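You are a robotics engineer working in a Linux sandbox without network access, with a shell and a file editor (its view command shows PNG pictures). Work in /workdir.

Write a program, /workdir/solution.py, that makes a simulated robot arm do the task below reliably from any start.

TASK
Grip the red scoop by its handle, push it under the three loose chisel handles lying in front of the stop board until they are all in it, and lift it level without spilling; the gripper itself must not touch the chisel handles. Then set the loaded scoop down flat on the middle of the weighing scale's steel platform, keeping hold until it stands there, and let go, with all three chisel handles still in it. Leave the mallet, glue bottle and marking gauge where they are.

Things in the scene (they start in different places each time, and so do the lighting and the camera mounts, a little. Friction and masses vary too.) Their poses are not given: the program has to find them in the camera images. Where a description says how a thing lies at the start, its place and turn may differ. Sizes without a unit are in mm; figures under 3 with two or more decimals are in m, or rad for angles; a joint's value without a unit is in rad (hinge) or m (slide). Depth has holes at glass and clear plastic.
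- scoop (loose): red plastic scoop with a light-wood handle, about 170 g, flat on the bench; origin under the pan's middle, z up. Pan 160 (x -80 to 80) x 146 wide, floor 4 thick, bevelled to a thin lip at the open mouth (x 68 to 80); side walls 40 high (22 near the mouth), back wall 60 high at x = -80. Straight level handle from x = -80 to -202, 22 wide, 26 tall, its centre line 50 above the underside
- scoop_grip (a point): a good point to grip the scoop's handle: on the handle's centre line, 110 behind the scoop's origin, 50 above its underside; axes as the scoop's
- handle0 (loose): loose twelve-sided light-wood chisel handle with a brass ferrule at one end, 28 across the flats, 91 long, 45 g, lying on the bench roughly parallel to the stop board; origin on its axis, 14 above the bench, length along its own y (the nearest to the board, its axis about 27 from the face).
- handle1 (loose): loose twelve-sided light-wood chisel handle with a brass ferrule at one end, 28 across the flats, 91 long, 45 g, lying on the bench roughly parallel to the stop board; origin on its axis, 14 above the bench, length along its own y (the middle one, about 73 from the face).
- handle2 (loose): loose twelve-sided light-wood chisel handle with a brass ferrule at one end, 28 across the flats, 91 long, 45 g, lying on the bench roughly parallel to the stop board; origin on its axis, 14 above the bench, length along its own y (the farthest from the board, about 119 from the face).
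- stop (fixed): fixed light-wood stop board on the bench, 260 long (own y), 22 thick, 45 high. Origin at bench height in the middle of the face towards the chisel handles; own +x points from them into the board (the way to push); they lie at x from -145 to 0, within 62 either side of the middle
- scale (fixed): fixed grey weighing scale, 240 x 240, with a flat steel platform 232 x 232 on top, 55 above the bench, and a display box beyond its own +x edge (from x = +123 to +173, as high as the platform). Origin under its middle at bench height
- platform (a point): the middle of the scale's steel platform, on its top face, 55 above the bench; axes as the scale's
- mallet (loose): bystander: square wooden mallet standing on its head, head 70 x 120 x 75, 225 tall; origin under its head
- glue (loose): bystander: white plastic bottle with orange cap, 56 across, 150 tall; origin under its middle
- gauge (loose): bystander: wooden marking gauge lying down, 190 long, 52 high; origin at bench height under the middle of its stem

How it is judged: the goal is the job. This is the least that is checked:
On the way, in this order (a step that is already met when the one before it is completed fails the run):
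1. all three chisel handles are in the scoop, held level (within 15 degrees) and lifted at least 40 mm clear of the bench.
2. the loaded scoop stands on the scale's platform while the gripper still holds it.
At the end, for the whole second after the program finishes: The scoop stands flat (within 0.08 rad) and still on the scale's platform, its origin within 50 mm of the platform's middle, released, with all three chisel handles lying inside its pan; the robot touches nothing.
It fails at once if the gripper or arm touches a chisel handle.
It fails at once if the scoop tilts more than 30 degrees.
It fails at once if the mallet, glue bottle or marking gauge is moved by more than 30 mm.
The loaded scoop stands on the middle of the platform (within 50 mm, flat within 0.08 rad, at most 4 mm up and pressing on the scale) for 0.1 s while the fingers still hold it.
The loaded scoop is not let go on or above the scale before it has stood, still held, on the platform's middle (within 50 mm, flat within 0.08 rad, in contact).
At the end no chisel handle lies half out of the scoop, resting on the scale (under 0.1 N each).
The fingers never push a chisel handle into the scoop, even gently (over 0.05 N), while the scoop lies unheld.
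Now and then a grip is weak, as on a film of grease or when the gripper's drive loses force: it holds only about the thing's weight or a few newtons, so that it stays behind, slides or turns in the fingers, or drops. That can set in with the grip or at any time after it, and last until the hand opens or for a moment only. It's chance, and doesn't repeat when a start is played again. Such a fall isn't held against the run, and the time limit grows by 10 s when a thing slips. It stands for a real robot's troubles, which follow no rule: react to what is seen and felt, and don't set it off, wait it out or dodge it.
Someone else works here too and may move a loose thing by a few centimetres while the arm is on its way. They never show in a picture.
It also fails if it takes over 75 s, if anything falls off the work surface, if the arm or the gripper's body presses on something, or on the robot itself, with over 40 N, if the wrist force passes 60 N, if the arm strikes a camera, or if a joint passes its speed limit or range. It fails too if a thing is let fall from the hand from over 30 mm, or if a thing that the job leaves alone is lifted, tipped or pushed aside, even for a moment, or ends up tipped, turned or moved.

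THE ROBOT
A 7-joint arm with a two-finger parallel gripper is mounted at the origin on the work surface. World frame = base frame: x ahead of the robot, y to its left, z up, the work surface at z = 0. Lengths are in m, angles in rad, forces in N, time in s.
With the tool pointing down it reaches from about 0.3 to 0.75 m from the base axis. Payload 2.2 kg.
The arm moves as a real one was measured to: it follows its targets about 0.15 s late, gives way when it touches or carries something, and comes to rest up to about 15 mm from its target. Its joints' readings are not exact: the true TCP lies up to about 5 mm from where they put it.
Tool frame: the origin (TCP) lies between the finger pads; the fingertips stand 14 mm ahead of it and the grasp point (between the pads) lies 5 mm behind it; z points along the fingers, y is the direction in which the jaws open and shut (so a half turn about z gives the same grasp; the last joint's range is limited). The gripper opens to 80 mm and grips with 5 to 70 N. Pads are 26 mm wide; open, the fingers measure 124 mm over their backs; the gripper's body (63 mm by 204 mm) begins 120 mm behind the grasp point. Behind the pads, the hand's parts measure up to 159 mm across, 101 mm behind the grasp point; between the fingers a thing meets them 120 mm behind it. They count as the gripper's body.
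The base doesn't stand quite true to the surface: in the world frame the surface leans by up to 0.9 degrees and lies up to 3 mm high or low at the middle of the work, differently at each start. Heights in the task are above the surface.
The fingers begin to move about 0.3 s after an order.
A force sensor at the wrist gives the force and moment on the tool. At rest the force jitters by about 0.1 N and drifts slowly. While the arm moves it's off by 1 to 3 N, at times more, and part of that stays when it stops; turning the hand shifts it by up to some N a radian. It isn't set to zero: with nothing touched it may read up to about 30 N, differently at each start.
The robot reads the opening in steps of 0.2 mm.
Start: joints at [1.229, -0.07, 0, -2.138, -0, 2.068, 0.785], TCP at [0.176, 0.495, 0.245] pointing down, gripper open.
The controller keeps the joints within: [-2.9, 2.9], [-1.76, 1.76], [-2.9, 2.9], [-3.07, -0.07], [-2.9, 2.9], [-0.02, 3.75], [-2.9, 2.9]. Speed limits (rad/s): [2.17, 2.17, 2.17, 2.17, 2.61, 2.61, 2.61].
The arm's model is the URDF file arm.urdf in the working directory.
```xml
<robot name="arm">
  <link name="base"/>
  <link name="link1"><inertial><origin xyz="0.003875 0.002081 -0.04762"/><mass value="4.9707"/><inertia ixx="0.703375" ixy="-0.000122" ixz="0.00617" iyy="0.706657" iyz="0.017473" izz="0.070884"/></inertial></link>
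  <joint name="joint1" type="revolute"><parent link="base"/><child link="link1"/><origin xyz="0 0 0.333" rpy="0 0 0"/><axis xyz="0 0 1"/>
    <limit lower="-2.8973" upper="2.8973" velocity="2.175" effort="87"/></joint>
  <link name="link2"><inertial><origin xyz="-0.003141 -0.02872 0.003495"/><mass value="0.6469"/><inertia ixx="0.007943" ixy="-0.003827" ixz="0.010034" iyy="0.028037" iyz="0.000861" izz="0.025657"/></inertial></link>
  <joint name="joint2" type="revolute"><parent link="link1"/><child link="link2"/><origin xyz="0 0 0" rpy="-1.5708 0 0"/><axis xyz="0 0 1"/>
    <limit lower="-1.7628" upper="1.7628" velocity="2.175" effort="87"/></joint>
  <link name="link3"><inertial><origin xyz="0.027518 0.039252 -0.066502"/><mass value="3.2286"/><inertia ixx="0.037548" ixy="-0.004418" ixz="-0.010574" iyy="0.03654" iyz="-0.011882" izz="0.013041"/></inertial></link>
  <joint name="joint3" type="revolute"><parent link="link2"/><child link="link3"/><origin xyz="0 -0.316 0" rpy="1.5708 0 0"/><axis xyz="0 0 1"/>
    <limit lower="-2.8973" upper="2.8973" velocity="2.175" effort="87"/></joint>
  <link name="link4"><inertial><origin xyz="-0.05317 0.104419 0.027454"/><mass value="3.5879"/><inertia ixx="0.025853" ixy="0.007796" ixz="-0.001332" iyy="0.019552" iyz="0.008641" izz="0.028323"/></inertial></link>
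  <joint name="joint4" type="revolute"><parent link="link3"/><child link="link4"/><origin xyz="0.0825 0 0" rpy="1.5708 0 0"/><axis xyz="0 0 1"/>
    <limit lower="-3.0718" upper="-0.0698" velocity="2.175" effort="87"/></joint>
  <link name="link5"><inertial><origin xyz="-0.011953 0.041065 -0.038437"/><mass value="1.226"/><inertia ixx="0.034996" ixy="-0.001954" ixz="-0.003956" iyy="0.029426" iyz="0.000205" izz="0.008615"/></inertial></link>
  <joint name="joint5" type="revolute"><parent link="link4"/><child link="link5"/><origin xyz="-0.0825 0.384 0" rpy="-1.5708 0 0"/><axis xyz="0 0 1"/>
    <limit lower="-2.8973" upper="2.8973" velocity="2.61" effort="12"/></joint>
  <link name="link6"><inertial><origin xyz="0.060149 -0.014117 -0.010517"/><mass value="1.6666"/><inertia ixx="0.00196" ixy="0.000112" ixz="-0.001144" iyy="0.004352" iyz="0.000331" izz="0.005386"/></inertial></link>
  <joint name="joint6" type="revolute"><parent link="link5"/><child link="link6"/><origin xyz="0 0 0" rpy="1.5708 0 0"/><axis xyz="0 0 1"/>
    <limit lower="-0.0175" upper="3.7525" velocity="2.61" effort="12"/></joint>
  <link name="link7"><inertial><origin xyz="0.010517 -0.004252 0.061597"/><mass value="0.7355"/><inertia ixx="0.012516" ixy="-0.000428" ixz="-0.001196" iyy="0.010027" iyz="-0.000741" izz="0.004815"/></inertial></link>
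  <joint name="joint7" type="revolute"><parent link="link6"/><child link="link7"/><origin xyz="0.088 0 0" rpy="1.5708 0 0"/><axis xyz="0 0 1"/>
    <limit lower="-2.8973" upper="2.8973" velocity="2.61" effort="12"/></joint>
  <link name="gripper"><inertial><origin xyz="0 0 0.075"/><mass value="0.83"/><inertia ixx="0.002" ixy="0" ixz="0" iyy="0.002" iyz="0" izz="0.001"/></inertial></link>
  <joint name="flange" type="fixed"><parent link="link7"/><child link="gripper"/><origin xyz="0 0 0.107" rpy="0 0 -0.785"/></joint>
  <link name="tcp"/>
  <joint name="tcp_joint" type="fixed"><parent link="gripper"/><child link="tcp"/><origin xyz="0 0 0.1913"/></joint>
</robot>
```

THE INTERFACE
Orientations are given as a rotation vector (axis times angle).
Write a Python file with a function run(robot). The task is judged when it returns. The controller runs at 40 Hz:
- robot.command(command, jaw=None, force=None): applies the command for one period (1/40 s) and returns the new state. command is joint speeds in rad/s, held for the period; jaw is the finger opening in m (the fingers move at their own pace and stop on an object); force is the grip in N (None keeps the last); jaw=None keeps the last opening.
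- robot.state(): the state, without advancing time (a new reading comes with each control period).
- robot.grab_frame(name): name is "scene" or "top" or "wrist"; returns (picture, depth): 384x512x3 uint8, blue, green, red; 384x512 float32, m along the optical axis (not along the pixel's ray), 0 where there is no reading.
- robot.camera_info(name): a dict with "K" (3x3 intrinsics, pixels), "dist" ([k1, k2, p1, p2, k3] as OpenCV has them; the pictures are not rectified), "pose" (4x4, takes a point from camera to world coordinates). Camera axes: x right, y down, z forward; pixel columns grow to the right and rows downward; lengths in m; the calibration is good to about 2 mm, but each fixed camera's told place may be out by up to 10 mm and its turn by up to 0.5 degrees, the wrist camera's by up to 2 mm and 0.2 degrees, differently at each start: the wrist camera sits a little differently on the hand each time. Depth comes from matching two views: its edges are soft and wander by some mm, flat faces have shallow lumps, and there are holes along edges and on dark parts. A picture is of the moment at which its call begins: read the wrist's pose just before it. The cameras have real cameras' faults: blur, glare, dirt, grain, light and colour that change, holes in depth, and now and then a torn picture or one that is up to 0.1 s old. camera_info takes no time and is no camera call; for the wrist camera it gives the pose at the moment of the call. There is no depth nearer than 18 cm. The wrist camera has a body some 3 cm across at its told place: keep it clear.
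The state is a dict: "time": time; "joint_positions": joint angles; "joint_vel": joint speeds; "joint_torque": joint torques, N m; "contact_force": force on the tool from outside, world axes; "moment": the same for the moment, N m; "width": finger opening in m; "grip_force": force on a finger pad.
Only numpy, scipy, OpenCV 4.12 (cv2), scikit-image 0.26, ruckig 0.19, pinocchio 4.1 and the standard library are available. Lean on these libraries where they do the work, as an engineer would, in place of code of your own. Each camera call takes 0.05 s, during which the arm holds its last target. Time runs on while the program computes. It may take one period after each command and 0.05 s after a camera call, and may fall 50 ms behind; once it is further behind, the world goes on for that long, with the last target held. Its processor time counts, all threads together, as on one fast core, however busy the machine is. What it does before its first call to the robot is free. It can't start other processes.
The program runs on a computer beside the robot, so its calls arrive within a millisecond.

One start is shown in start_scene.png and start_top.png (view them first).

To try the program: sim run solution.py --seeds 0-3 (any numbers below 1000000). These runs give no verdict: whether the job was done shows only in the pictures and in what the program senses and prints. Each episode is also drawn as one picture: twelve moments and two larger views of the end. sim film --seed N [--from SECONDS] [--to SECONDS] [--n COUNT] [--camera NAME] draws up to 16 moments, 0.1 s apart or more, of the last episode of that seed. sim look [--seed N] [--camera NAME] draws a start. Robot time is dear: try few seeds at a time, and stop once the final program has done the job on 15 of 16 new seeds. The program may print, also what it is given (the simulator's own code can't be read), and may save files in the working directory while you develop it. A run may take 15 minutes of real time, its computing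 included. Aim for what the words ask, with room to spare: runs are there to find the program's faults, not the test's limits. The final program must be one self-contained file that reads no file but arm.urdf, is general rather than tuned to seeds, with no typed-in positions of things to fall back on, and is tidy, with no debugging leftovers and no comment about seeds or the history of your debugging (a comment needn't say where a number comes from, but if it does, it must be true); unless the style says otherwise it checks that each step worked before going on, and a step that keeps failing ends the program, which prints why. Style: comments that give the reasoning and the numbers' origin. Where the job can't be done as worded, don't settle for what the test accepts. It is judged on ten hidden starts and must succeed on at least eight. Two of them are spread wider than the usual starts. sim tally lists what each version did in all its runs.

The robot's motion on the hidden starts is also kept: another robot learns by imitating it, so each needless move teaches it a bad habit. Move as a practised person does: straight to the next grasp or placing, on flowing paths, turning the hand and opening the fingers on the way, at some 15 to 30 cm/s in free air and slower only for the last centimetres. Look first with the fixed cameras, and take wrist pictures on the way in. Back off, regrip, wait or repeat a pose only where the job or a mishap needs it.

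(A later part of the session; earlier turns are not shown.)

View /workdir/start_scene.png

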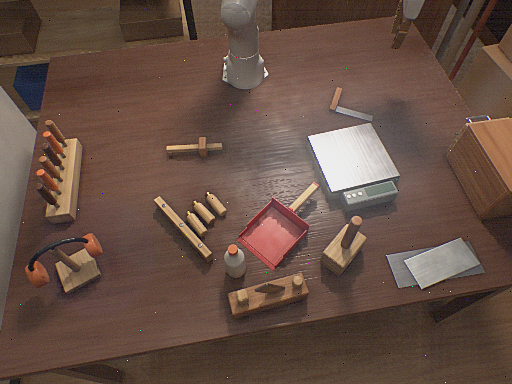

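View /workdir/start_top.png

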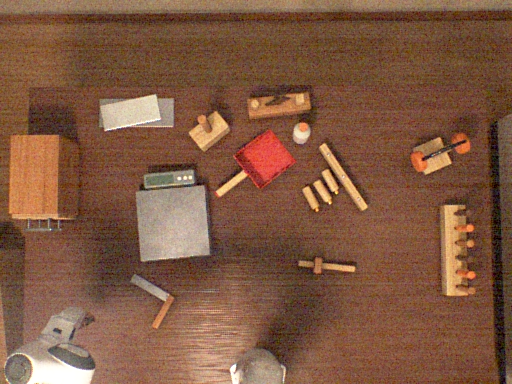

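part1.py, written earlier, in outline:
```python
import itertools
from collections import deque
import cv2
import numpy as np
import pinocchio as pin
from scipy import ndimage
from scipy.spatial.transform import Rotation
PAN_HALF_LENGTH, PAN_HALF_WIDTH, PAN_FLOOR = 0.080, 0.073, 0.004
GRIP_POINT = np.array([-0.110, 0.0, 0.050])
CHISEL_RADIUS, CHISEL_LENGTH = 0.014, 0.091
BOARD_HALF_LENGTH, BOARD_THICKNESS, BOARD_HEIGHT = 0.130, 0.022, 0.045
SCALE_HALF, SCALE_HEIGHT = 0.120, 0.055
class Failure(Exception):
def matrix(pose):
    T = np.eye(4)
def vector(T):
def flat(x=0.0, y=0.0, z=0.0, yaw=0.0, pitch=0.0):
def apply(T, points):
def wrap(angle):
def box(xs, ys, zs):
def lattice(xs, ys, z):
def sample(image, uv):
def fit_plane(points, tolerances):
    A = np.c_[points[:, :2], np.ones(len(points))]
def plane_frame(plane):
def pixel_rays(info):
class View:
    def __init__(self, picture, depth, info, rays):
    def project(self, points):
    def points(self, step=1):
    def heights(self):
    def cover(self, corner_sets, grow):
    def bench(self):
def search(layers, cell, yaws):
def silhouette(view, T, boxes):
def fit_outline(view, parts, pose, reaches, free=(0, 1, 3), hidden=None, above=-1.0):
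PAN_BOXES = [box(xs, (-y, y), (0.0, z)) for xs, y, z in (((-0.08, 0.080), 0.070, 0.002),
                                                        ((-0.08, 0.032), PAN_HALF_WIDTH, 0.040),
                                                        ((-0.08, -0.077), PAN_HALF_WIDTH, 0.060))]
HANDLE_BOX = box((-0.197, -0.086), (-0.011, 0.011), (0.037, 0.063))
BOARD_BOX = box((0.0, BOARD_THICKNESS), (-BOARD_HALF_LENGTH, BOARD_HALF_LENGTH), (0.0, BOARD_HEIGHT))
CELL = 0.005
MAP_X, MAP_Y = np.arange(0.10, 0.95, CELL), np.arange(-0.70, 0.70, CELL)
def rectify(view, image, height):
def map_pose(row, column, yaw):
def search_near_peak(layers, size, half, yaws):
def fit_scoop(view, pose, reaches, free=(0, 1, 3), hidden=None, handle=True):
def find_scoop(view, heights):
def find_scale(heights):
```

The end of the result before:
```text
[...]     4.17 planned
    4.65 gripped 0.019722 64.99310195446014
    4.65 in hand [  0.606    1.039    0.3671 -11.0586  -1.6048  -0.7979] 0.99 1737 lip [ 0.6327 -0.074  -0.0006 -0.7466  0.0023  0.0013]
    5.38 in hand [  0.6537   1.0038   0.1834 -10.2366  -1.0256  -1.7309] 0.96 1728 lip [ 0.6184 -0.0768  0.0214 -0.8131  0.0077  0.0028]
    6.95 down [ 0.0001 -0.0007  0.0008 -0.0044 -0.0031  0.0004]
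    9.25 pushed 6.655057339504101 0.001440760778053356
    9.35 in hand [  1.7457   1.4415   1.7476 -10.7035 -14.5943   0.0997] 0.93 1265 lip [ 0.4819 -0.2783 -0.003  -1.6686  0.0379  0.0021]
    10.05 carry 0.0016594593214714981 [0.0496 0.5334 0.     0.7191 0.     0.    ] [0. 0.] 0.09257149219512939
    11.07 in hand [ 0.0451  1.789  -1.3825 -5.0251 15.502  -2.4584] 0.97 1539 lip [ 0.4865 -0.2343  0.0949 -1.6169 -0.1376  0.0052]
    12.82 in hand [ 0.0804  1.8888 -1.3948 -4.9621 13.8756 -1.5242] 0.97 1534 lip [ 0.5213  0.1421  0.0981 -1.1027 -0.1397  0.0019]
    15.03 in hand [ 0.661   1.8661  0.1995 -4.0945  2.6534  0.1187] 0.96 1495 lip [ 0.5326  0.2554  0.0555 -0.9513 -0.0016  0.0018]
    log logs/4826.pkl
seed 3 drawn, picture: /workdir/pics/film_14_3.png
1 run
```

View /workdir/pics/film_14_3.png

```bash
cd /workdir; cat > show.py <<'E'
import sys,pickle,numpy as np,cv2,pinocchio as pin
from part1 import *
np.set_printoptions(precision=2,suppress=True,linewidth=220)
m=pin.buildModelFromUrdf('arm.urdf');D=m.createData();F=m.getFrameId('tcp')
def fk(q): pin.framesForwardKinematics(m,D,q);return D.oMf[F].homogeneous.copy()
log,fr=pickle.load(open(f'logs/{sys.argv[1]}.pkl','rb'));t0,t1,k=float(sys.argv[2]),float(sys.argv[3]),int(sys.argv[4])
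for st,c,q,B,C,jaw in log[::k]:
    if t0<=st['time']<=t1:
        p=vector(np.linalg.inv(B)@fk(st['joint_positions'])@C);r=vector(np.linalg.inv(B)@fk(q)@C);R=matrix(flat(yaw=p[3]))[:3,:3]
        print('%.2f'%st['time'],(p[:3]*1e3).round(1),np.degrees(p[3:]).round(1),'ref z %.1f'%(r[2]*1e3),'F',(R.T@st['contact_force']).round(1),'M',R.T@st['moment'],'w %.1f g %.0f'%(st['width']*1e3,st['grip_force']))
ims=[]
for n,i,st,f in fr:
    if t0<=st['time']<=t1:
        im=f[0].copy()
        if n!='wrist': im=cv2.resize(im[100:310,130:410],(512,384),interpolation=cv2.INTER_CUBIC)
        cv2.putText(im,'%.2f'%st['time'],(5,20),0,.7,(0,255,0),2);ims.append(im)
if ims:
    ims=ims[-16:];ims+=[ims[0]*0]*(-len(ims)%4);cv2.imwrite('m.png',np.vstack([np.hstack(ims[k:k+4]) for k in range(0,len(ims),4)]))
E
python3 show.py 4826 4 20 3
```

View /workdir/m.png

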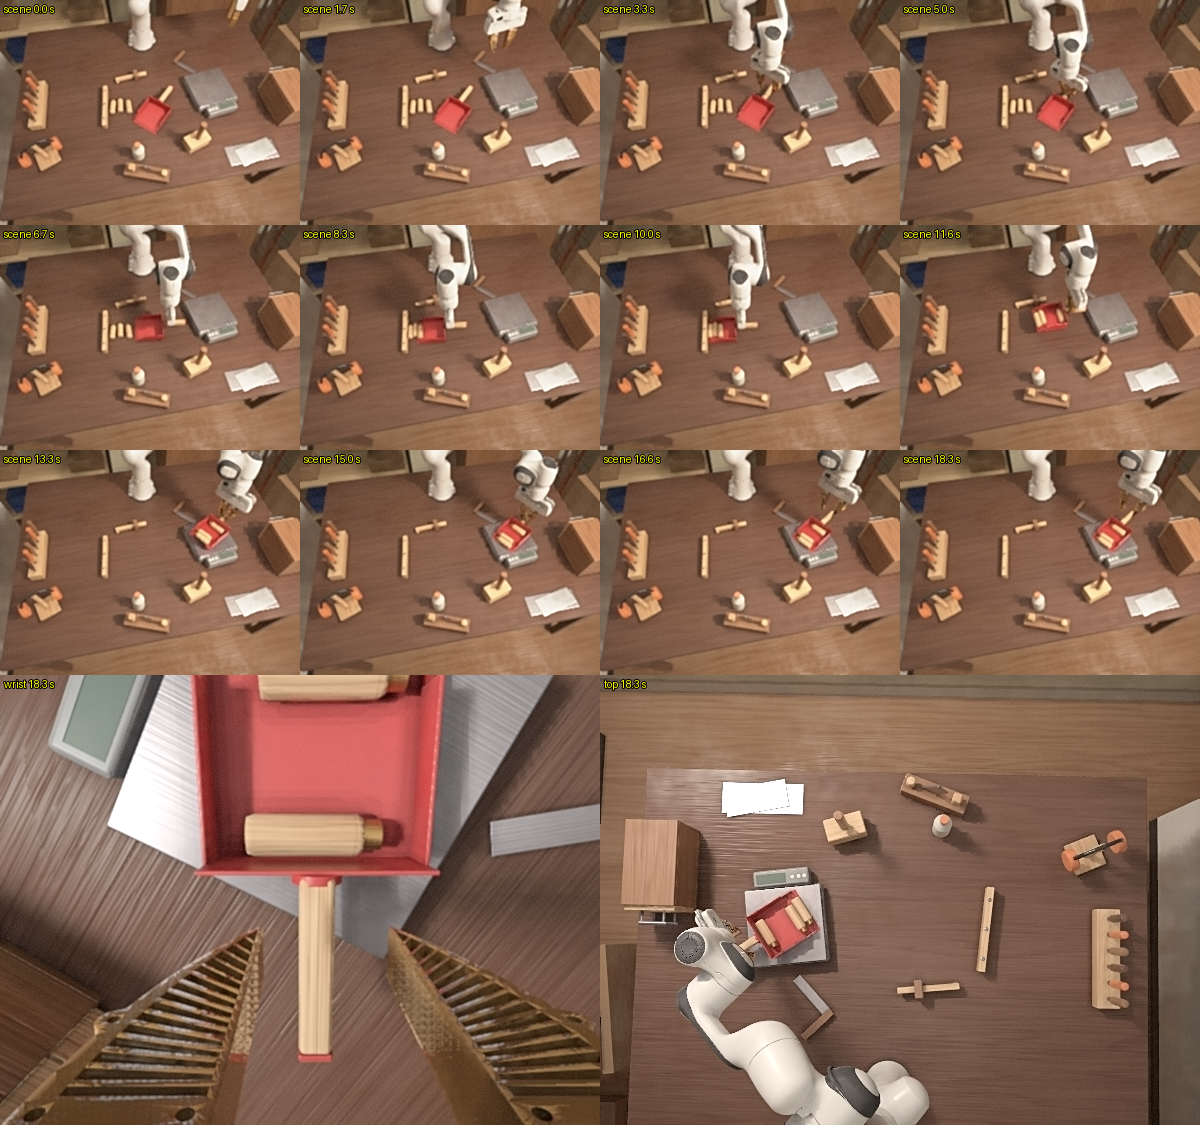

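```text
4.05 [495.4  54.2  49.6] [-43.   -0.1  -0.2] ref z 50.0 F [2.3 0.6 0.5] M [0.13 0.03 0.01] w 61.9 g 0
4.12 [496.   54.6  49.9] [-42.9  -0.1  -0.2] ref z 50.0 F [2.3 0.7 0.6] M [0.15 0.03 0.01] w 61.9 g 0
4.40 [632.9 -74.1  -0.5] [-42.8   0.1   0. ] ref z 0.1 F [2.2 0.6 0.4] M [0.1  0.05 0.01] w 43.8 g 0
4.47 [632.8 -74.2  -0.6] [-42.8   0.1   0. ] ref z 0.1 F [2.1 0.6 0.5] M [0.1  0.05 0.01] w 36.3 g 0
4.55 [632.8 -74.2  -0.6] [-42.8   0.1   0.1] ref z 0.1 F [2.  0.5 0.3] M [0.09 0.05 0.  ] w 28.9 g 0
4.62 [632.8 -74.   -0.6] [-42.8   0.1   0.1] ref z 0.1 F [2.3 0.4 0.6] M [ 0.05 -0.09 -0.08] w 21.5 g 8
4.75 [632.6 -73.8  -0.8] [-42.8   0.2   0.1] ref z 0.8 F [ 2.3  0.7 -0.4] M [ 0.05 -0.07  0.02] w 19.7 g 65
4.83 [632.4 -73.7  -0.8] [-42.8   0.2   0.1] ref z 3.3 F [ 2.1  0.8 -0.7] M [ 0.05 -0.07  0.03] w 19.7 g 65
4.90 [632.4 -73.5   0.1] [-42.7   0.2   0.2] ref z 7.6 F [ 1.8  0.6 -2. ] M [0.09 0.19 0.  ] w 19.7 g 65
4.97 [632.6 -73.5   2.7] [-42.7   0.    0.3] ref z 12.8 F [ 1.6  0.4 -2.4] M [0.05 0.22 0.01] w 19.7 g 65
5.05 [634.  -73.6   7.7] [-42.7  -0.3   0.5] ref z 17.1 F [ 2.7  0.8 -2.3] M [0.11 0.17 0.02] w 19.7 g 65
5.12 [634.3 -73.8  13.3] [-42.9  -0.5   0.6] ref z 19.4 F [ 3.   1.1 -1.6] M [0.14 0.1  0.02] w 19.7 g 65
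5.20 [631.1 -74.2  17.6] [-43.3  -0.2   0.4] ref z 20.1 F [ 2.5  0.5 -1.4] M [0.1  0.09 0.03] w 19.7 g 65
5.28 [625.5 -74.8  20. ] [-44.2   0.2   0.2] ref z 20.1 F [ 2.4  0.5 -1.4] M [0.02 0.17 0.01] w 19.7 g 65
5.35 [620.2 -76.1  21.3] [-45.9   0.4   0.1] ref z 20.1 F [ 2.5  0.8 -0.7] M [0.04 0.17 0.02] w 19.7 g 65
5.47 [607.8 -81.3  21.3] [-50.7   0.5   0.2] ref z 20.1 F [ 1.9  1.  -2. ] M [ 0.06  0.15 -0.02] w 19.7 g 65
5.55 [598.9 -85.   21.6] [-54.1   0.5   0.2] ref z 20.1 F [ 2.5  1.1 -2.2] M [0.04 0.17 0.03] w 19.7 g 65
5.62 [588.6 -89.9  22.4] [-58.5   0.4   0.3] ref z 20.1 F [ 1.8  1.  -1.2] M [0.05 0.2  0.02] w 19.7 g 65
5.70 [577.8 -94.5  22.6] [-63.2   0.5   0.5] ref z 20.1 F [ 0.6  1.3 -0.6] M [0.1  0.19 0.01] w 19.7 g 65
5.78 [566.2 -98.7  21.6] [-68.    0.9   0.5] ref z 20.1 F [ 1.8  1.7 -1.4] M [ 0.12  0.2  -0.  ] w 19.7 g 65
5.85 [ 554.3 -103.2   19.9] [-72.5   1.2   0.2] ref z 20.1 F [ 1.1  1.1 -1.6] M [0.1  0.22 0.01] w 19.7 g 65
5.92 [ 543.2 -108.3   18.9] [-76.7   1.4  -0. ] ref z 20.1 F [ 0.1  0.7 -1.9] M [0.06 0.18 0.01] w 19.7 g 65
6.00 [ 533.3 -113.4   19. ] [-81.    1.4  -0.1] ref z 20.1 F [ 1.   0.7 -2.2] M [0.07 0.14 0.02] w 19.7 g 65
6.08 [ 524.2 -117.6   19.7] [-85.1   1.5   0.1] ref z 20.1 F [ 1.5  1.9 -1.5] M [0.12 0.14 0.02] w 19.7 g 65
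6.15 [ 515.4 -120.7   20.2] [-88.9   1.6   0.2] ref z 20.0 F [ 1.4  1.7 -1.5] M [0.13 0.13 0.  ] w 19.7 g 65
6.22 [ 507.3 -122.8   20.2] [-92.1   1.8   0.2] ref z 19.1 F [ 1.   1.2 -1.6] M [ 0.13  0.11 -0.01] w 19.7 g 65
6.30 [ 500.6 -124.5   19.6] [-94.5   2.    0.1] ref z 16.9 F [ 0.8  1.8 -1.1] M [0.13 0.12 0.01] w 19.7 g 65
6.38 [ 495.7 -126.1   18.5] [-95.9   2.   -0. ] ref z 13.4 F [ 0.6  1.5 -1.8] M [ 0.07  0.12 -0.01] w 19.7 g 65
6.45 [ 493.1 -127.1   16.6] [-96.4   2.   -0.2] ref z 9.2 F [ 1.3  2.  -1. ] M [0.15 0.07 0.02] w 19.7 g 65
6.53 [ 490.9 -126.9   13.7] [-96.5   2.   -0.5] ref z 5.1 F [ 1.1  1.  -1.5] M [0.05 0.08 0.01] w 19.7 g 65
6.60 [ 490.6 -125.9   10.1] [-96.6   2.   -0.6] ref z 2.1 F [ 0.7  1.6 -0.6] M [0.03 0.12 0.02] w 19.7 g 65
6.67 [ 493.  -125.1    6.2] [-96.4   2.   -0.3] ref z -0.0 F [ 0.1  1.5 -1.4] M [0.08 0.17 0.  ] w 19.7 g 65
6.75 [ 496.2 -125.3    2.5] [-96.2   1.9   0.1] ref z -1.5 F [ 0.   2.2 -1.4] M [0.13 0.19 0.02] w 19.7 g 65
6.83 [ 497.5 -126.5   -0.5] [-96.    1.8   0.1] ref z -2.5 F [ 0.7  1.5 -1.5] M [0.13 0.05 0.03] w 19.7 g 65
6.90 [ 497.5 -127.2   -2.1] [-96.    1.8   0. ] ref z -3.0 F [0.4 1.3 0.2] M [ 0.12 -0.16 -0.03] w 19.7 g 65
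6.97 [ 497.8 -127.2   -2.2] [-96.    1.8   0. ] ref z -3.0 F [0.7 1.  0.6] M [-0.01 -0.29 -0.12] w 19.7 g 65
7.05 [ 498.  -127.2   -2.3] [-96.    1.9   0. ] ref z -3.0 F [1.2 1.1 1.1] M [ 0.05 -0.41 -0.08] w 19.7 g 65
7.12 [ 497.9 -127.1   -2.4] [-96.    1.9   0. ] ref z -3.0 F [1.1 1.2 0.8] M [ 0.08 -0.38 -0.07] w 19.7 g 65
7.20 [ 498.2 -127.3   -2.6] [-95.9   2.    0. ] ref z -3.0 F [0.3 0.8 1.1] M [-0.05 -0.19 -0.12] w 19.7 g 65
7.28 [ 499.2 -128.8   -2.7] [-95.7   2.    0. ] ref z -3.0 F [-0.5  1.   1. ] M [ 0.05 -0.05 -0.05] w 19.7 g 65
7.35 [ 500.4 -132.4   -2.5] [-95.4   2.    0.1] ref z -3.0 F [-0.8  1.3  1. ] M [ 0.11  0.02 -0.01] w 19.7 g 65
7.42 [ 500.5 -138.6   -2.4] [-95.4   2.    0.1] ref z -3.0 F [-1.1  1.8  0.7] M [0.18 0.05 0.02] w 19.7 g 65
7.50 [ 499.2 -146.8   -2.5] [-95.6   2.    0. ] ref z -3.0 F [-0.2  2.7  1. ] M [ 0.25 -0.05  0.05] w 19.7 g 65
7.58 [ 497.3 -155.5   -2.5] [-95.7   2.   -0. ] ref z -3.0 F [0.4 2.  0.7] M [ 0.24 -0.13  0.04] w 19.7 g 65
7.65 [ 495.5 -163.5   -2.3] [-95.7   2.   -0.1] ref z -3.0 F [0.7 1.6 0.9] M [ 0.21 -0.12  0.06] w 19.7 g 65
7.72 [ 493.8 -170.3   -2.1] [-95.8   2.   -0.1] ref z -3.0 F [1.  1.7 0.5] M [ 0.21 -0.08  0.04] w 19.7 g 65
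7.80 [ 492.5 -176.6   -2. ] [-95.8   2.   -0.1] ref z -3.0 F [0.9 1.4 0.5] M [0.23 0.1  0.04] w 19.7 g 65
7.88 [ 491.7 -183.    -1.9] [-95.8   2.   -0.2] ref z -3.0 F [0.3 1.5 0.8] M [0.17 0.08 0.03] w 19.7 g 65
7.95 [ 491.2 -190.4   -2. ] [-95.7   2.   -0.2] ref z -3.0 F [-0.5  1.3  0.8] M [0.18 0.1  0.04] w 19.7 g 65
8.03 [ 490.9 -198.8   -2. ] [-95.7   1.9  -0.1] ref z -3.0 F [-0.1  1.2  0.9] M [0.17 0.06 0.03] w 19.7 g 65
8.10 [ 490.4 -207.3   -2. ] [-95.7   1.9  -0.1] ref z -3.0 F [0.3 1.8 0.2] M [0.19 0.03 0.04] w 19.7 g 65
8.18 [ 489.8 -215.1   -2.1] [-95.7   1.9  -0.1] ref z -3.0 F [ 0.9  1.9 -0.1] M [ 0.2  -0.01  0.05] w 19.7 g 65
8.25 [ 489.3 -222.1   -2.1] [-95.8   2.   -0.1] ref z -3.0 F [-0.1  1.2  0.2] M [0.2  0.02 0.03] w 19.7 g 65
8.32 [ 488.7 -228.8   -2.1] [-95.8   2.   -0. ] ref z -3.0 F [0.2 1.8 0.5] M [0.2  0.03 0.03] w 19.7 g 65
8.40 [ 488.2 -235.5   -2.1] [-95.8   2.    0. ] ref z -3.0 F [0.6 1.4 0.6] M [0.16 0.15 0.02] w 19.7 g 65
8.47 [ 487.6 -242.5   -2.1] [-95.7   2.    0.1] ref z -3.0 F [-0.5  1.8  0.6] M [0.15 0.24 0.  ] w 19.7 g 65
8.55 [ 486.9 -249.7   -2. ] [-95.7   2.    0.1] ref z -3.0 F [ 0.1  2.1 -0.1] M [0.12 0.11 0.03] w 19.7 g 65
8.62 [ 486.  -256.4   -2. ] [-95.7   2.    0.1] ref z -3.0 F [0.2 1.8 0.1] M [0.09 0.06 0.03] w 19.7 g 65
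8.70 [ 485.1 -261.5   -2. ] [-95.7   2.    0.1] ref z -3.0 F [0.3 1.7 0.1] M [0.1  0.08 0.03] w 19.7 g 65
8.78 [ 484.5 -264.6   -2.1] [-95.7   2.    0.1] ref z -3.0 F [-0.3  1.5 -0. ] M [0.08 0.16 0.03] w 19.7 g 65
8.85 [ 484.3 -265.8   -2.1] [-95.7   2.    0.1] ref z -3.0 F [-0.6  1.7  0.1] M [0.09 0.29 0.02] w 19.7 g 65
8.93 [ 484.2 -266.4   -2.2] [-95.7   2.    0.1] ref z -3.0 F [-1.1  1.8  0.1] M [0.09 0.36 0.02] w 19.7 g 65
9.00 [ 484.  -267.7   -2.3] [-95.7   2.    0.1] ref z -3.0 F [-1.5  2.2  0.4] M [0.09 0.47 0.01] w 19.7 g 65
9.07 [ 483.7 -270.2   -2.4] [-95.6   2.    0.1] ref z -3.0 F [-2.1  2.   0.5] M [0.06 0.44 0.02] w 19.7 g 65
9.15 [ 483.1 -273.7   -2.4] [-95.6   2.1   0.2] ref z -3.0 F [-1.   2.1  0.7] M [0.06 0.34 0.03] w 19.7 g 65
9.22 [ 482.3 -277.2   -2.5] [-95.7   2.1   0.2] ref z -3.0 F [-0.6  1.7  0.5] M [0.06 0.15 0.02] w 19.7 g 65
9.30 [ 482.  -278.3   -2.8] [-95.6   2.1   0.1] ref z -3.0 F [-1.9  0.7  1.2] M [-0.13  0.46  0.09] w 19.7 g 65
9.53 [ 481.7 -278.2   -3.4] [-95.6   2.3   0.1] ref z -2.9 F [-3.9  1.   2.2] M [-0.05  1.06  0.15] w 19.7 g 65
9.60 [ 481.7 -278.3   -3.4] [-95.7   2.3   0.1] ref z -2.0 F [-5.3  0.7  2.7] M [-0.11  1.44  0.17] w 19.7 g 65
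9.68 [ 481.8 -278.3   -3.3] [-95.6   2.2   0.1] ref z -0.1 F [-5.1  0.3  2.6] M [-0.23  1.48  0.1 ] w 19.7 g 65
9.75 [ 482.2 -278.6   -2.8] [-95.4   2.    0.1] ref z 3.1 F [-4.8 -0.   2. ] M [-0.36  1.53  0.01] w 19.7 g 65
9.82 [ 481.7 -279.1   -1.2] [-95.3   1.4  -0.1] ref z 7.5 F [-1.8  1.4 -1.2] M [0.07 1.07 0.14] w 19.7 g 65
9.90 [ 480.9 -279.8    1.8] [-95.2   0.4  -0.4] ref z 12.5 F [ 0.6  2.1 -2.7] M [0.19 0.69 0.14] w 19.7 g 65
9.97 [ 480.  -279.9    6.2] [-95.5  -1.   -0.4] ref z 17.5 F [ 0.7  1.7 -3.8] M [0.05 0.79 0.09] w 19.7 g 65
10.05 [ 480.  -278.8   11.4] [-95.8  -2.7  -0.2] ref z 21.9 F [ 0.6  1.7 -3.4] M [0.1  0.53 0.02] w 19.7 g 65
10.12 [ 480.3 -277.2   17. ] [-96.   -4.3  -0.1] ref z 25.3 F [ 0.2  1.4 -2.9] M [0.06 0.69 0.02] w 19.7 g 65
10.20 [ 480.8 -276.1   21.8] [-96.   -5.8  -0.1] ref z 28.3 F [ 0.1  1.7 -2.8] M [0.11 0.81 0.03] w 19.7 g 65
10.28 [ 481.5 -276.4   25.7] [-95.8  -7.   -0. ] ref z 31.6 F [ 0.4  1.8 -3.3] M [0.04 0.89 0.02] w 19.7 g 65
10.35 [ 482.1 -277.8   28.7] [-95.7  -7.8   0.1] ref z 36.2 F [ 0.3  1.6 -3.1] M [0.13 0.89 0.03] w 19.7 g 65
10.43 [ 482.5 -279.5   30.3] [-95.7  -8.1   0.2] ref z 42.5 F [ 1.   0.9 -3.8] M [-0.01  0.85 -0.  ] w 19.7 g 65
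10.50 [ 483.5 -279.9   32.2] [-95.8  -8.2   0.3] ref z 50.4 F [-0.8  0.9 -3.8] M [0.01 1.44 0.1 ] w 19.7 g 65
10.57 [ 483.8 -279.8   36.9] [-95.8  -8.1   0.2] ref z 59.5 F [-0.3  1.8 -4.7] M [0.13 1.29 0.1 ] w 19.7 g 65
10.65 [ 483.2 -279.4   45.5] [-95.8  -8.2  -0.1] ref z 68.9 F [ 1.1  1.3 -5.1] M [0.13 0.85 0.04] w 19.7 g 65
10.72 [ 482.3 -278.    57.1] [-95.6  -8.3  -0.3] ref z 77.7 F [ 1.3  2.5 -4.3] M [0.09 0.72 0.01] w 19.7 g 65
10.80 [ 482.7 -274.1   69.9] [-95.3  -8.3  -0.3] ref z 85.1 F [ 1.6  1.2 -2.8] M [0.06 0.65 0.  ] w 19.7 g 65
10.88 [ 484.7 -266.8   81.6] [-94.8  -8.2   0. ] ref z 90.8 F [ 1.9  2.1 -2.1] M [0.14 0.62 0.03] w 19.7 g 65
10.95 [ 486.6 -256.3   89.8] [-94.2  -8.    0.3] ref z 94.5 F [ 1.5  2.5 -1.8] M [0.17 0.62 0.05] w 19.7 g 65
11.03 [ 487.  -243.6   94. ] [-93.3  -7.9   0.4] ref z 96.5 F [ 1.4  1.6 -1.3] M [0.15 0.7  0.05] w 19.7 g 65
11.15 [ 486.1 -219.7   94.7] [-91.4  -7.9   0. ] ref z 97.3 F [ 2.8  1.8 -3.2] M [0.05 0.59 0.02] w 19.7 g 65
11.28 [ 488.2 -194.1   93.8] [-89.3  -8.   -0.2] ref z 97.3 F [-0.7  1.4 -3.9] M [0.07 1.07 0.04] w 19.7 g 65
11.35 [ 491.  -179.2   94.3] [-88.1  -7.9  -0.1] ref z 97.3 F [ 1.   1.7 -2.8] M [0.11 0.79 0.03] w 19.7 g 65
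11.43 [ 493.7 -163.2   95.5] [-86.8  -7.9  -0. ] ref z 97.3 F [ 1.5  2.3 -3. ] M [0.16 0.75 0.05] w 19.7 g 65
11.50 [ 494.9 -146.4   96.7] [-85.6  -7.9  -0. ] ref z 97.3 F [ 1.2  1.8 -2.7] M [0.13 0.78 0.04] w 19.7 g 65
11.57 [ 495.4 -129.3   97.4] [-84.3  -7.9  -0.1] ref z 97.3 F [ 0.5  1.1 -2.1] M [0.04 0.82 0.02] w 19.7 g 65
11.65 [ 496.6 -112.3   97.3] [-83.1  -8.   -0.1] ref z 97.3 F [ 1.8  2.2 -3.4] M [0.06 0.87 0.02] w 19.7 g 65
11.72 [498.1 -96.2  97.2] [-81.8  -7.9  -0. ] ref z 97.3 F [ 0.4  2.  -3.2] M [0.14 0.86 0.04] w 19.7 g 65
11.80 [499.4 -80.9  97.2] [-80.5  -7.9   0. ] ref z 97.3 F [ 0.9  1.  -3.6] M [0.08 0.81 0.03] w 19.7 g 65
11.88 [500.7 -65.6  97.6] [-79.2  -7.9   0.1] ref z 97.3 F [ 1.3  2.2 -3.1] M [0.07 0.76 0.03] w 19.7 g 65
11.95 [501.8 -49.8  98.4] [-78.   -7.9   0.2] ref z 97.3 F [ 1.1  2.5 -3.3] M [0.08 0.75 0.03] w 19.7 g 65
12.03 [502.9 -33.4  99. ] [-76.8  -7.9   0.2] ref z 97.3 F [ 2.   1.7 -3.2] M [0.07 0.78 0.03] w 19.7 g 65
12.10 [504.5 -16.5  99.2] [-75.5  -8.    0.2] ref z 97.3 F [ 1.6  1.1 -2.3] M [0.05 0.8  0.03] w 19.7 g 65
12.18 [506.7   0.2  98.9] [-74.2  -8.1   0.2] ref z 97.3 F [ 1.5  1.4 -2.1] M [0.07 0.82 0.03] w 19.7 g 65
12.25 [509.3  16.6  98.3] [-72.9  -8.1   0.2] ref z 97.3 F [ 1.2  1.3 -1.7] M [0.11 0.83 0.05] w 19.7 g 65
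12.32 [511.5  32.6  97.6] [-71.6  -8.1   0.1] ref z 97.3 F [ 1.5  1.9 -2.5] M [0.1  0.8  0.04] w 19.7 g 65
12.40 [513.1  48.6  97.2] [-70.3  -8.1   0.1] ref z 97.3 F [ 1.7  1.8 -2.5] M [0.11 0.78 0.04] w 19.7 g 65
12.47 [514.3  64.9  97.3] [-69.1  -8.1  -0. ] ref z 97.3 F [ 2.2  0.9 -3.1] M [0.1  0.78 0.03] w 19.7 g 65
12.55 [515.4  81.6  97.7] [-67.9  -8.    0. ] ref z 97.3 F [ 2.   1.3 -2.6] M [0.1  0.79 0.03] w 19.7 g 65
12.62 [516.8  98.5  98.3] [-66.6  -8.    0.1] ref z 97.3 F [ 2.1  1.2 -2.8] M [0.1  0.79 0.03] w 19.7 g 65
12.70 [518.4 115.2  98.6] [-65.3  -8.    0.1] ref z 97.3 F [ 0.9  1.9 -3.1] M [0.1  0.8  0.03] w 19.7 g 65
12.78 [520.2 131.4  98.4] [-64.   -8.    0.1] ref z 97.3 F [ 1.9  1.5 -3. ] M [0.11 0.77 0.04] w 19.7 g 65
12.90 [522.8 158.5  97.4] [-61.9  -8.    0. ] ref z 97.3 F [ 3.4  2.  -3.3] M [ 0.02  0.56 -0.01] w 19.7 g 65
12.97 [524.3 175.1  96.9] [-60.6  -7.9  -0. ] ref z 97.3 F [ 1.9  1.9 -3.2] M [ 0.1   0.72 -0.01] w 19.7 g 65
13.05 [525.5 190.7  96.5] [-59.4  -7.9  -0.1] ref z 97.3 F [ 2.   1.4 -3. ] M [0.11 0.82 0.03] w 19.7 g 65
13.12 [526.5 205.9  96.4] [-58.3  -7.9  -0.1] ref z 97.2 F [ 1.8  0.7 -2.4] M [0.14 0.85 0.04] w 19.7 g 65
13.20 [527.5 219.4  96.6] [-57.4  -7.9  -0.1] ref z 96.7 F [ 1.   1.2 -3. ] M [0.15 0.88 0.04] w 19.7 g 65
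13.28 [528.9 230.4  96.9] [-56.7  -7.9  -0.1] ref z 95.6 F [ 2.   0.6 -2.9] M [0.13 0.89 0.04] w 19.7 g 65
13.35 [531.2 239.2  96.8] [-55.9  -8.    0. ] ref z 93.7 F [ 1.6  0.9 -2.1] M [0.12 0.9  0.02] w 19.7 g 65
13.43 [534.3 245.6  96.4] [-55.2  -8.1   0.1] ref z 90.8 F [ 1.5  1.1 -2.2] M [0.2  0.84 0.05] w 19.7 g 65
13.50 [535.8 249.5  94.8] [-54.7  -7.9   0. ] ref z 87.2 F [ 1.3  2.3 -3. ] M [0.25 0.81 0.08] w 19.7 g 65
13.57 [534.6 251.   91.7] [-54.5  -7.2  -0.3] ref z 82.8 F [ 1.8  0.3 -4.3] M [-0.01  0.73  0.01] w 19.7 g 65
13.65 [533.2 252.1  88.1] [-54.5  -6.3  -0.5] ref z 78.1 F [ 1.9  1.3 -3.3] M [0.07 0.76 0.02] w 19.7 g 65
13.72 [533.9 253.8  84.3] [-54.6  -5.2  -0.4] ref z 73.4 F [ 1.9  0.6 -3.1] M [ 0.09  0.66 -0.01] w 19.7 g 65
13.80 [535.6 255.7  80.1] [-54.6  -4.2  -0. ] ref z 69.1 F [ 1.9  0.9 -1.9] M [0.19 0.57 0.04] w 19.7 g 65
13.88 [536.4 256.4  75. ] [-54.5  -3.3   0.2] ref z 65.4 F [ 2.   0.9 -2.7] M [0.18 0.58 0.04] w 19.7 g 65
13.95 [535.9 255.4  69.5] [-54.5  -2.4   0.1] ref z 62.6 F [ 1.7  1.1 -2.9] M [0.15 0.5  0.02] w 19.7 g 65
14.03 [534.6 253.8  64.4] [-54.6  -1.6  -0.1] ref z 60.6 F [ 1.7  0.6 -3.1] M [ 0.08  0.39 -0.  ] w 19.7 g 65
14.10 [533.8 253.3  60.8] [-54.6  -0.9  -0.2] ref z 59.1 F [ 2.   0.7 -3.3] M [0.05 0.37 0.  ] w 19.7 g 65
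14.18 [533.6 254.3  59. ] [-54.6  -0.4  -0.1] ref z 57.9 F [ 2.4  1.1 -3.1] M [0.09 0.33 0.03] w 19.7 g 65
14.25 [533.9 255.7  58.5] [-54.6  -0.2  -0. ] ref z 56.8 F [ 1.9  1.1 -2.9] M [0.15 0.34 0.02] w 19.7 g 65
14.32 [533.9 256.4  58.4] [-54.5  -0.1   0.1] ref z 55.6 F [ 2.   1.2 -2.8] M [0.16 0.31 0.03] w 19.7 g 65
14.40 [533.7 256.3  57.9] [-54.5  -0.1   0.1] ref z 54.5 F [ 2.1  1.1 -2.2] M [0.21 0.25 0.04] w 19.7 g 65
14.47 [533.5 256.2  57.2] [-54.5  -0.1   0.1] ref z 53.4 F [ 1.8  1.3 -1.3] M [0.18 0.14 0.06] w 19.7 g 65
14.55 [533.4 256.2  56.6] [-54.5  -0.1   0.2] ref z 52.6 F [ 1.3  1.3 -0.4] M [0.14 0.04 0.06] w 19.7 g 65
14.62 [533.3 256.   56.2] [-54.5  -0.1   0.2] ref z 52.1 F [1.2 1.5 0.2] M [ 0.19 -0.01  0.11] w 19.7 g 65
14.70 [533.1 255.9  56. ] [-54.5  -0.1   0.2] ref z 52.0 F [1.1 1.5 0.5] M [ 0.26 -0.12  0.12] w 19.7 g 65
14.78 [532.9 255.7  55.8] [-54.5  -0.1   0.1] ref z 52.0 F [1.3 1.6 0.5] M [ 0.32 -0.14  0.14] w 19.7 g 65
14.85 [532.7 255.5  55.6] [-54.5  -0.1   0.1] ref z 52.0 F [1.5 1.4 0.6] M [ 0.37 -0.16  0.14] w 19.7 g 65
14.93 [532.6 255.4  55.5] [-54.5  -0.1   0.1] ref z 52.0 F [1.6 1.3 1.8] M [ 0.3  -0.18  0.12] w 19.7 g 65
15.00 [532.6 255.4  55.5] [-54.5  -0.1   0.1] ref z 52.0 F [1.5 1.6 1.5] M [ 0.34 -0.18  0.13] w 19.7 g 65
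15.18 [532.6 255.4  55.5] [-54.5  -0.1   0.1] ref z 52.0 F [1.7 1.4 2.2] M [ 0.3  -0.19  0.1 ] w 19.7 g 65
15.25 [532.6 255.4  55.5] [-54.5  -0.1   0.1] ref z 52.0 F [1.7 1.  3.5] M [ 0.15 -0.23  0.09] w 19.7 g 65
15.32 [532.6 255.5  55.4] [-54.5  -0.1   0.1] ref z 52.0 F [1.9 0.6 4.2] M [ 0.06 -0.3   0.07] w 19.7 g 65
15.40 [532.6 255.5  55.3] [-54.5  -0.1   0.1] ref z 52.0 F [1.9 0.4 4.8] M [-0.02 -0.32  0.07] w 19.7 g 65
15.47 [532.5 255.6  54.8] [-54.5   0.    0.1] ref z 52.0 F [2.3 1.  2.5] M [ 0.1  -0.07  0.04] w 22.0 g 1
15.55 [531.  254.8  52.9] [-54.7   0.2   0. ] ref z 52.0 F [ 2.2  1.4 -0.1] M [0.1  0.07 0.01] w 28.2 g 0
15.62 [529.6 253.6  50.9] [-54.7   0.2  -0.1] ref z 52.0 F [2.2 1.3 0.2] M [0.07 0.05 0.02] w 35.5 g 0
15.70 [529.3 253.4  50.2] [-54.7   0.2  -0.1] ref z 52.0 F [ 2.4  1.4 -0. ] M [0.08 0.05 0.02] w 42.9 g 0
15.78 [529.4 253.8  50.3] [-54.6   0.2  -0.1] ref z 52.1 F [2.2 1.6 0.2] M [0.13 0.06 0.01] w 50.3 g 0
15.85 [529.5 254.   50.4] [-54.6   0.1  -0. ] ref z 53.5 F [2.1 1.3 0.2] M [0.1  0.07 0.03] w 57.8 g 0
15.93 [529.8 254.1  50.6] [-54.6   0.1  -0. ] ref z 57.5 F [2.3 1.1 0.1] M [0.08 0.07 0.  ] w 61.1 g 0
16.00 [531.2 254.9  51.6] [-54.5   0.1   0.1] ref z 64.7 F [ 2.5  0.9 -0.5] M [0.05 0.05 0.02] w 61.8 g 0
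16.07 [534.  257.1  54.2] [-54.5   0.2   0.5] ref z 75.0 F [ 1.5  0.5 -1.7] M [0.12 0.07 0.03] w 61.9 g 0
16.15 [535.7 258.8  59.6] [-54.4   0.2   0.6] ref z 87.6 F [ 1.9  1.3 -1.2] M [0.15 0.07 0.01] w 61.9 g 0
16.23 [534.9 258.4  69. ] [-54.4   0.2   0.2] ref z 100.8 F [ 2.8  1.7 -0.5] M [0.13 0.07 0.01] w 61.9 g 0
16.30 [533. 257.  83.] [-54.5   0.2  -0.2] ref z 112.7 F [2.2 1.  0.1] M [0.11 0.07 0.01] w 61.9 g 0
16.38 [531.8 256.1  99.9] [-54.5   0.1  -0.2] ref z 122.1 F [2.4 0.5 0.6] M [0.08 0.07 0.02] w 61.9 g 0
16.45 [531.8 255.8 116.3] [-54.5   0.1   0.1] ref z 128.2 F [1.6 1.1 1.3] M [0.09 0.07 0.01] w 61.9 g 0
16.52 [531.7 255.3 128.3] [-54.5   0.    0.4] ref z 131.2 F [2.2 0.4 1.7] M [0.11 0.08 0.01] w 61.9 g 0
16.60 [531.1 254.2 133.7] [-54.5  -0.    0.5] ref z 132.0 F [1.5 0.8 1.5] M [0.08 0.04 0.01] w 61.9 g 0
16.68 [530.3 253.  133.6] [-54.5  -0.1   0.2] ref z 132.0 F [2.  0.5 0.4] M [0.02 0.07 0.01] w 61.9 g 0
16.75 [529.8 252.3 131.7] [-54.5  -0.1   0. ] ref z 132.0 F [2.3 1.1 0. ] M [0.12 0.07 0.01] w 61.9 g 0
16.82 [529.4 251.7 129.7] [-54.5  -0.1  -0.2] ref z 132.0 F [ 2.1  1.  -0.8] M [0.1  0.06 0.01] w 61.9 g 0
```

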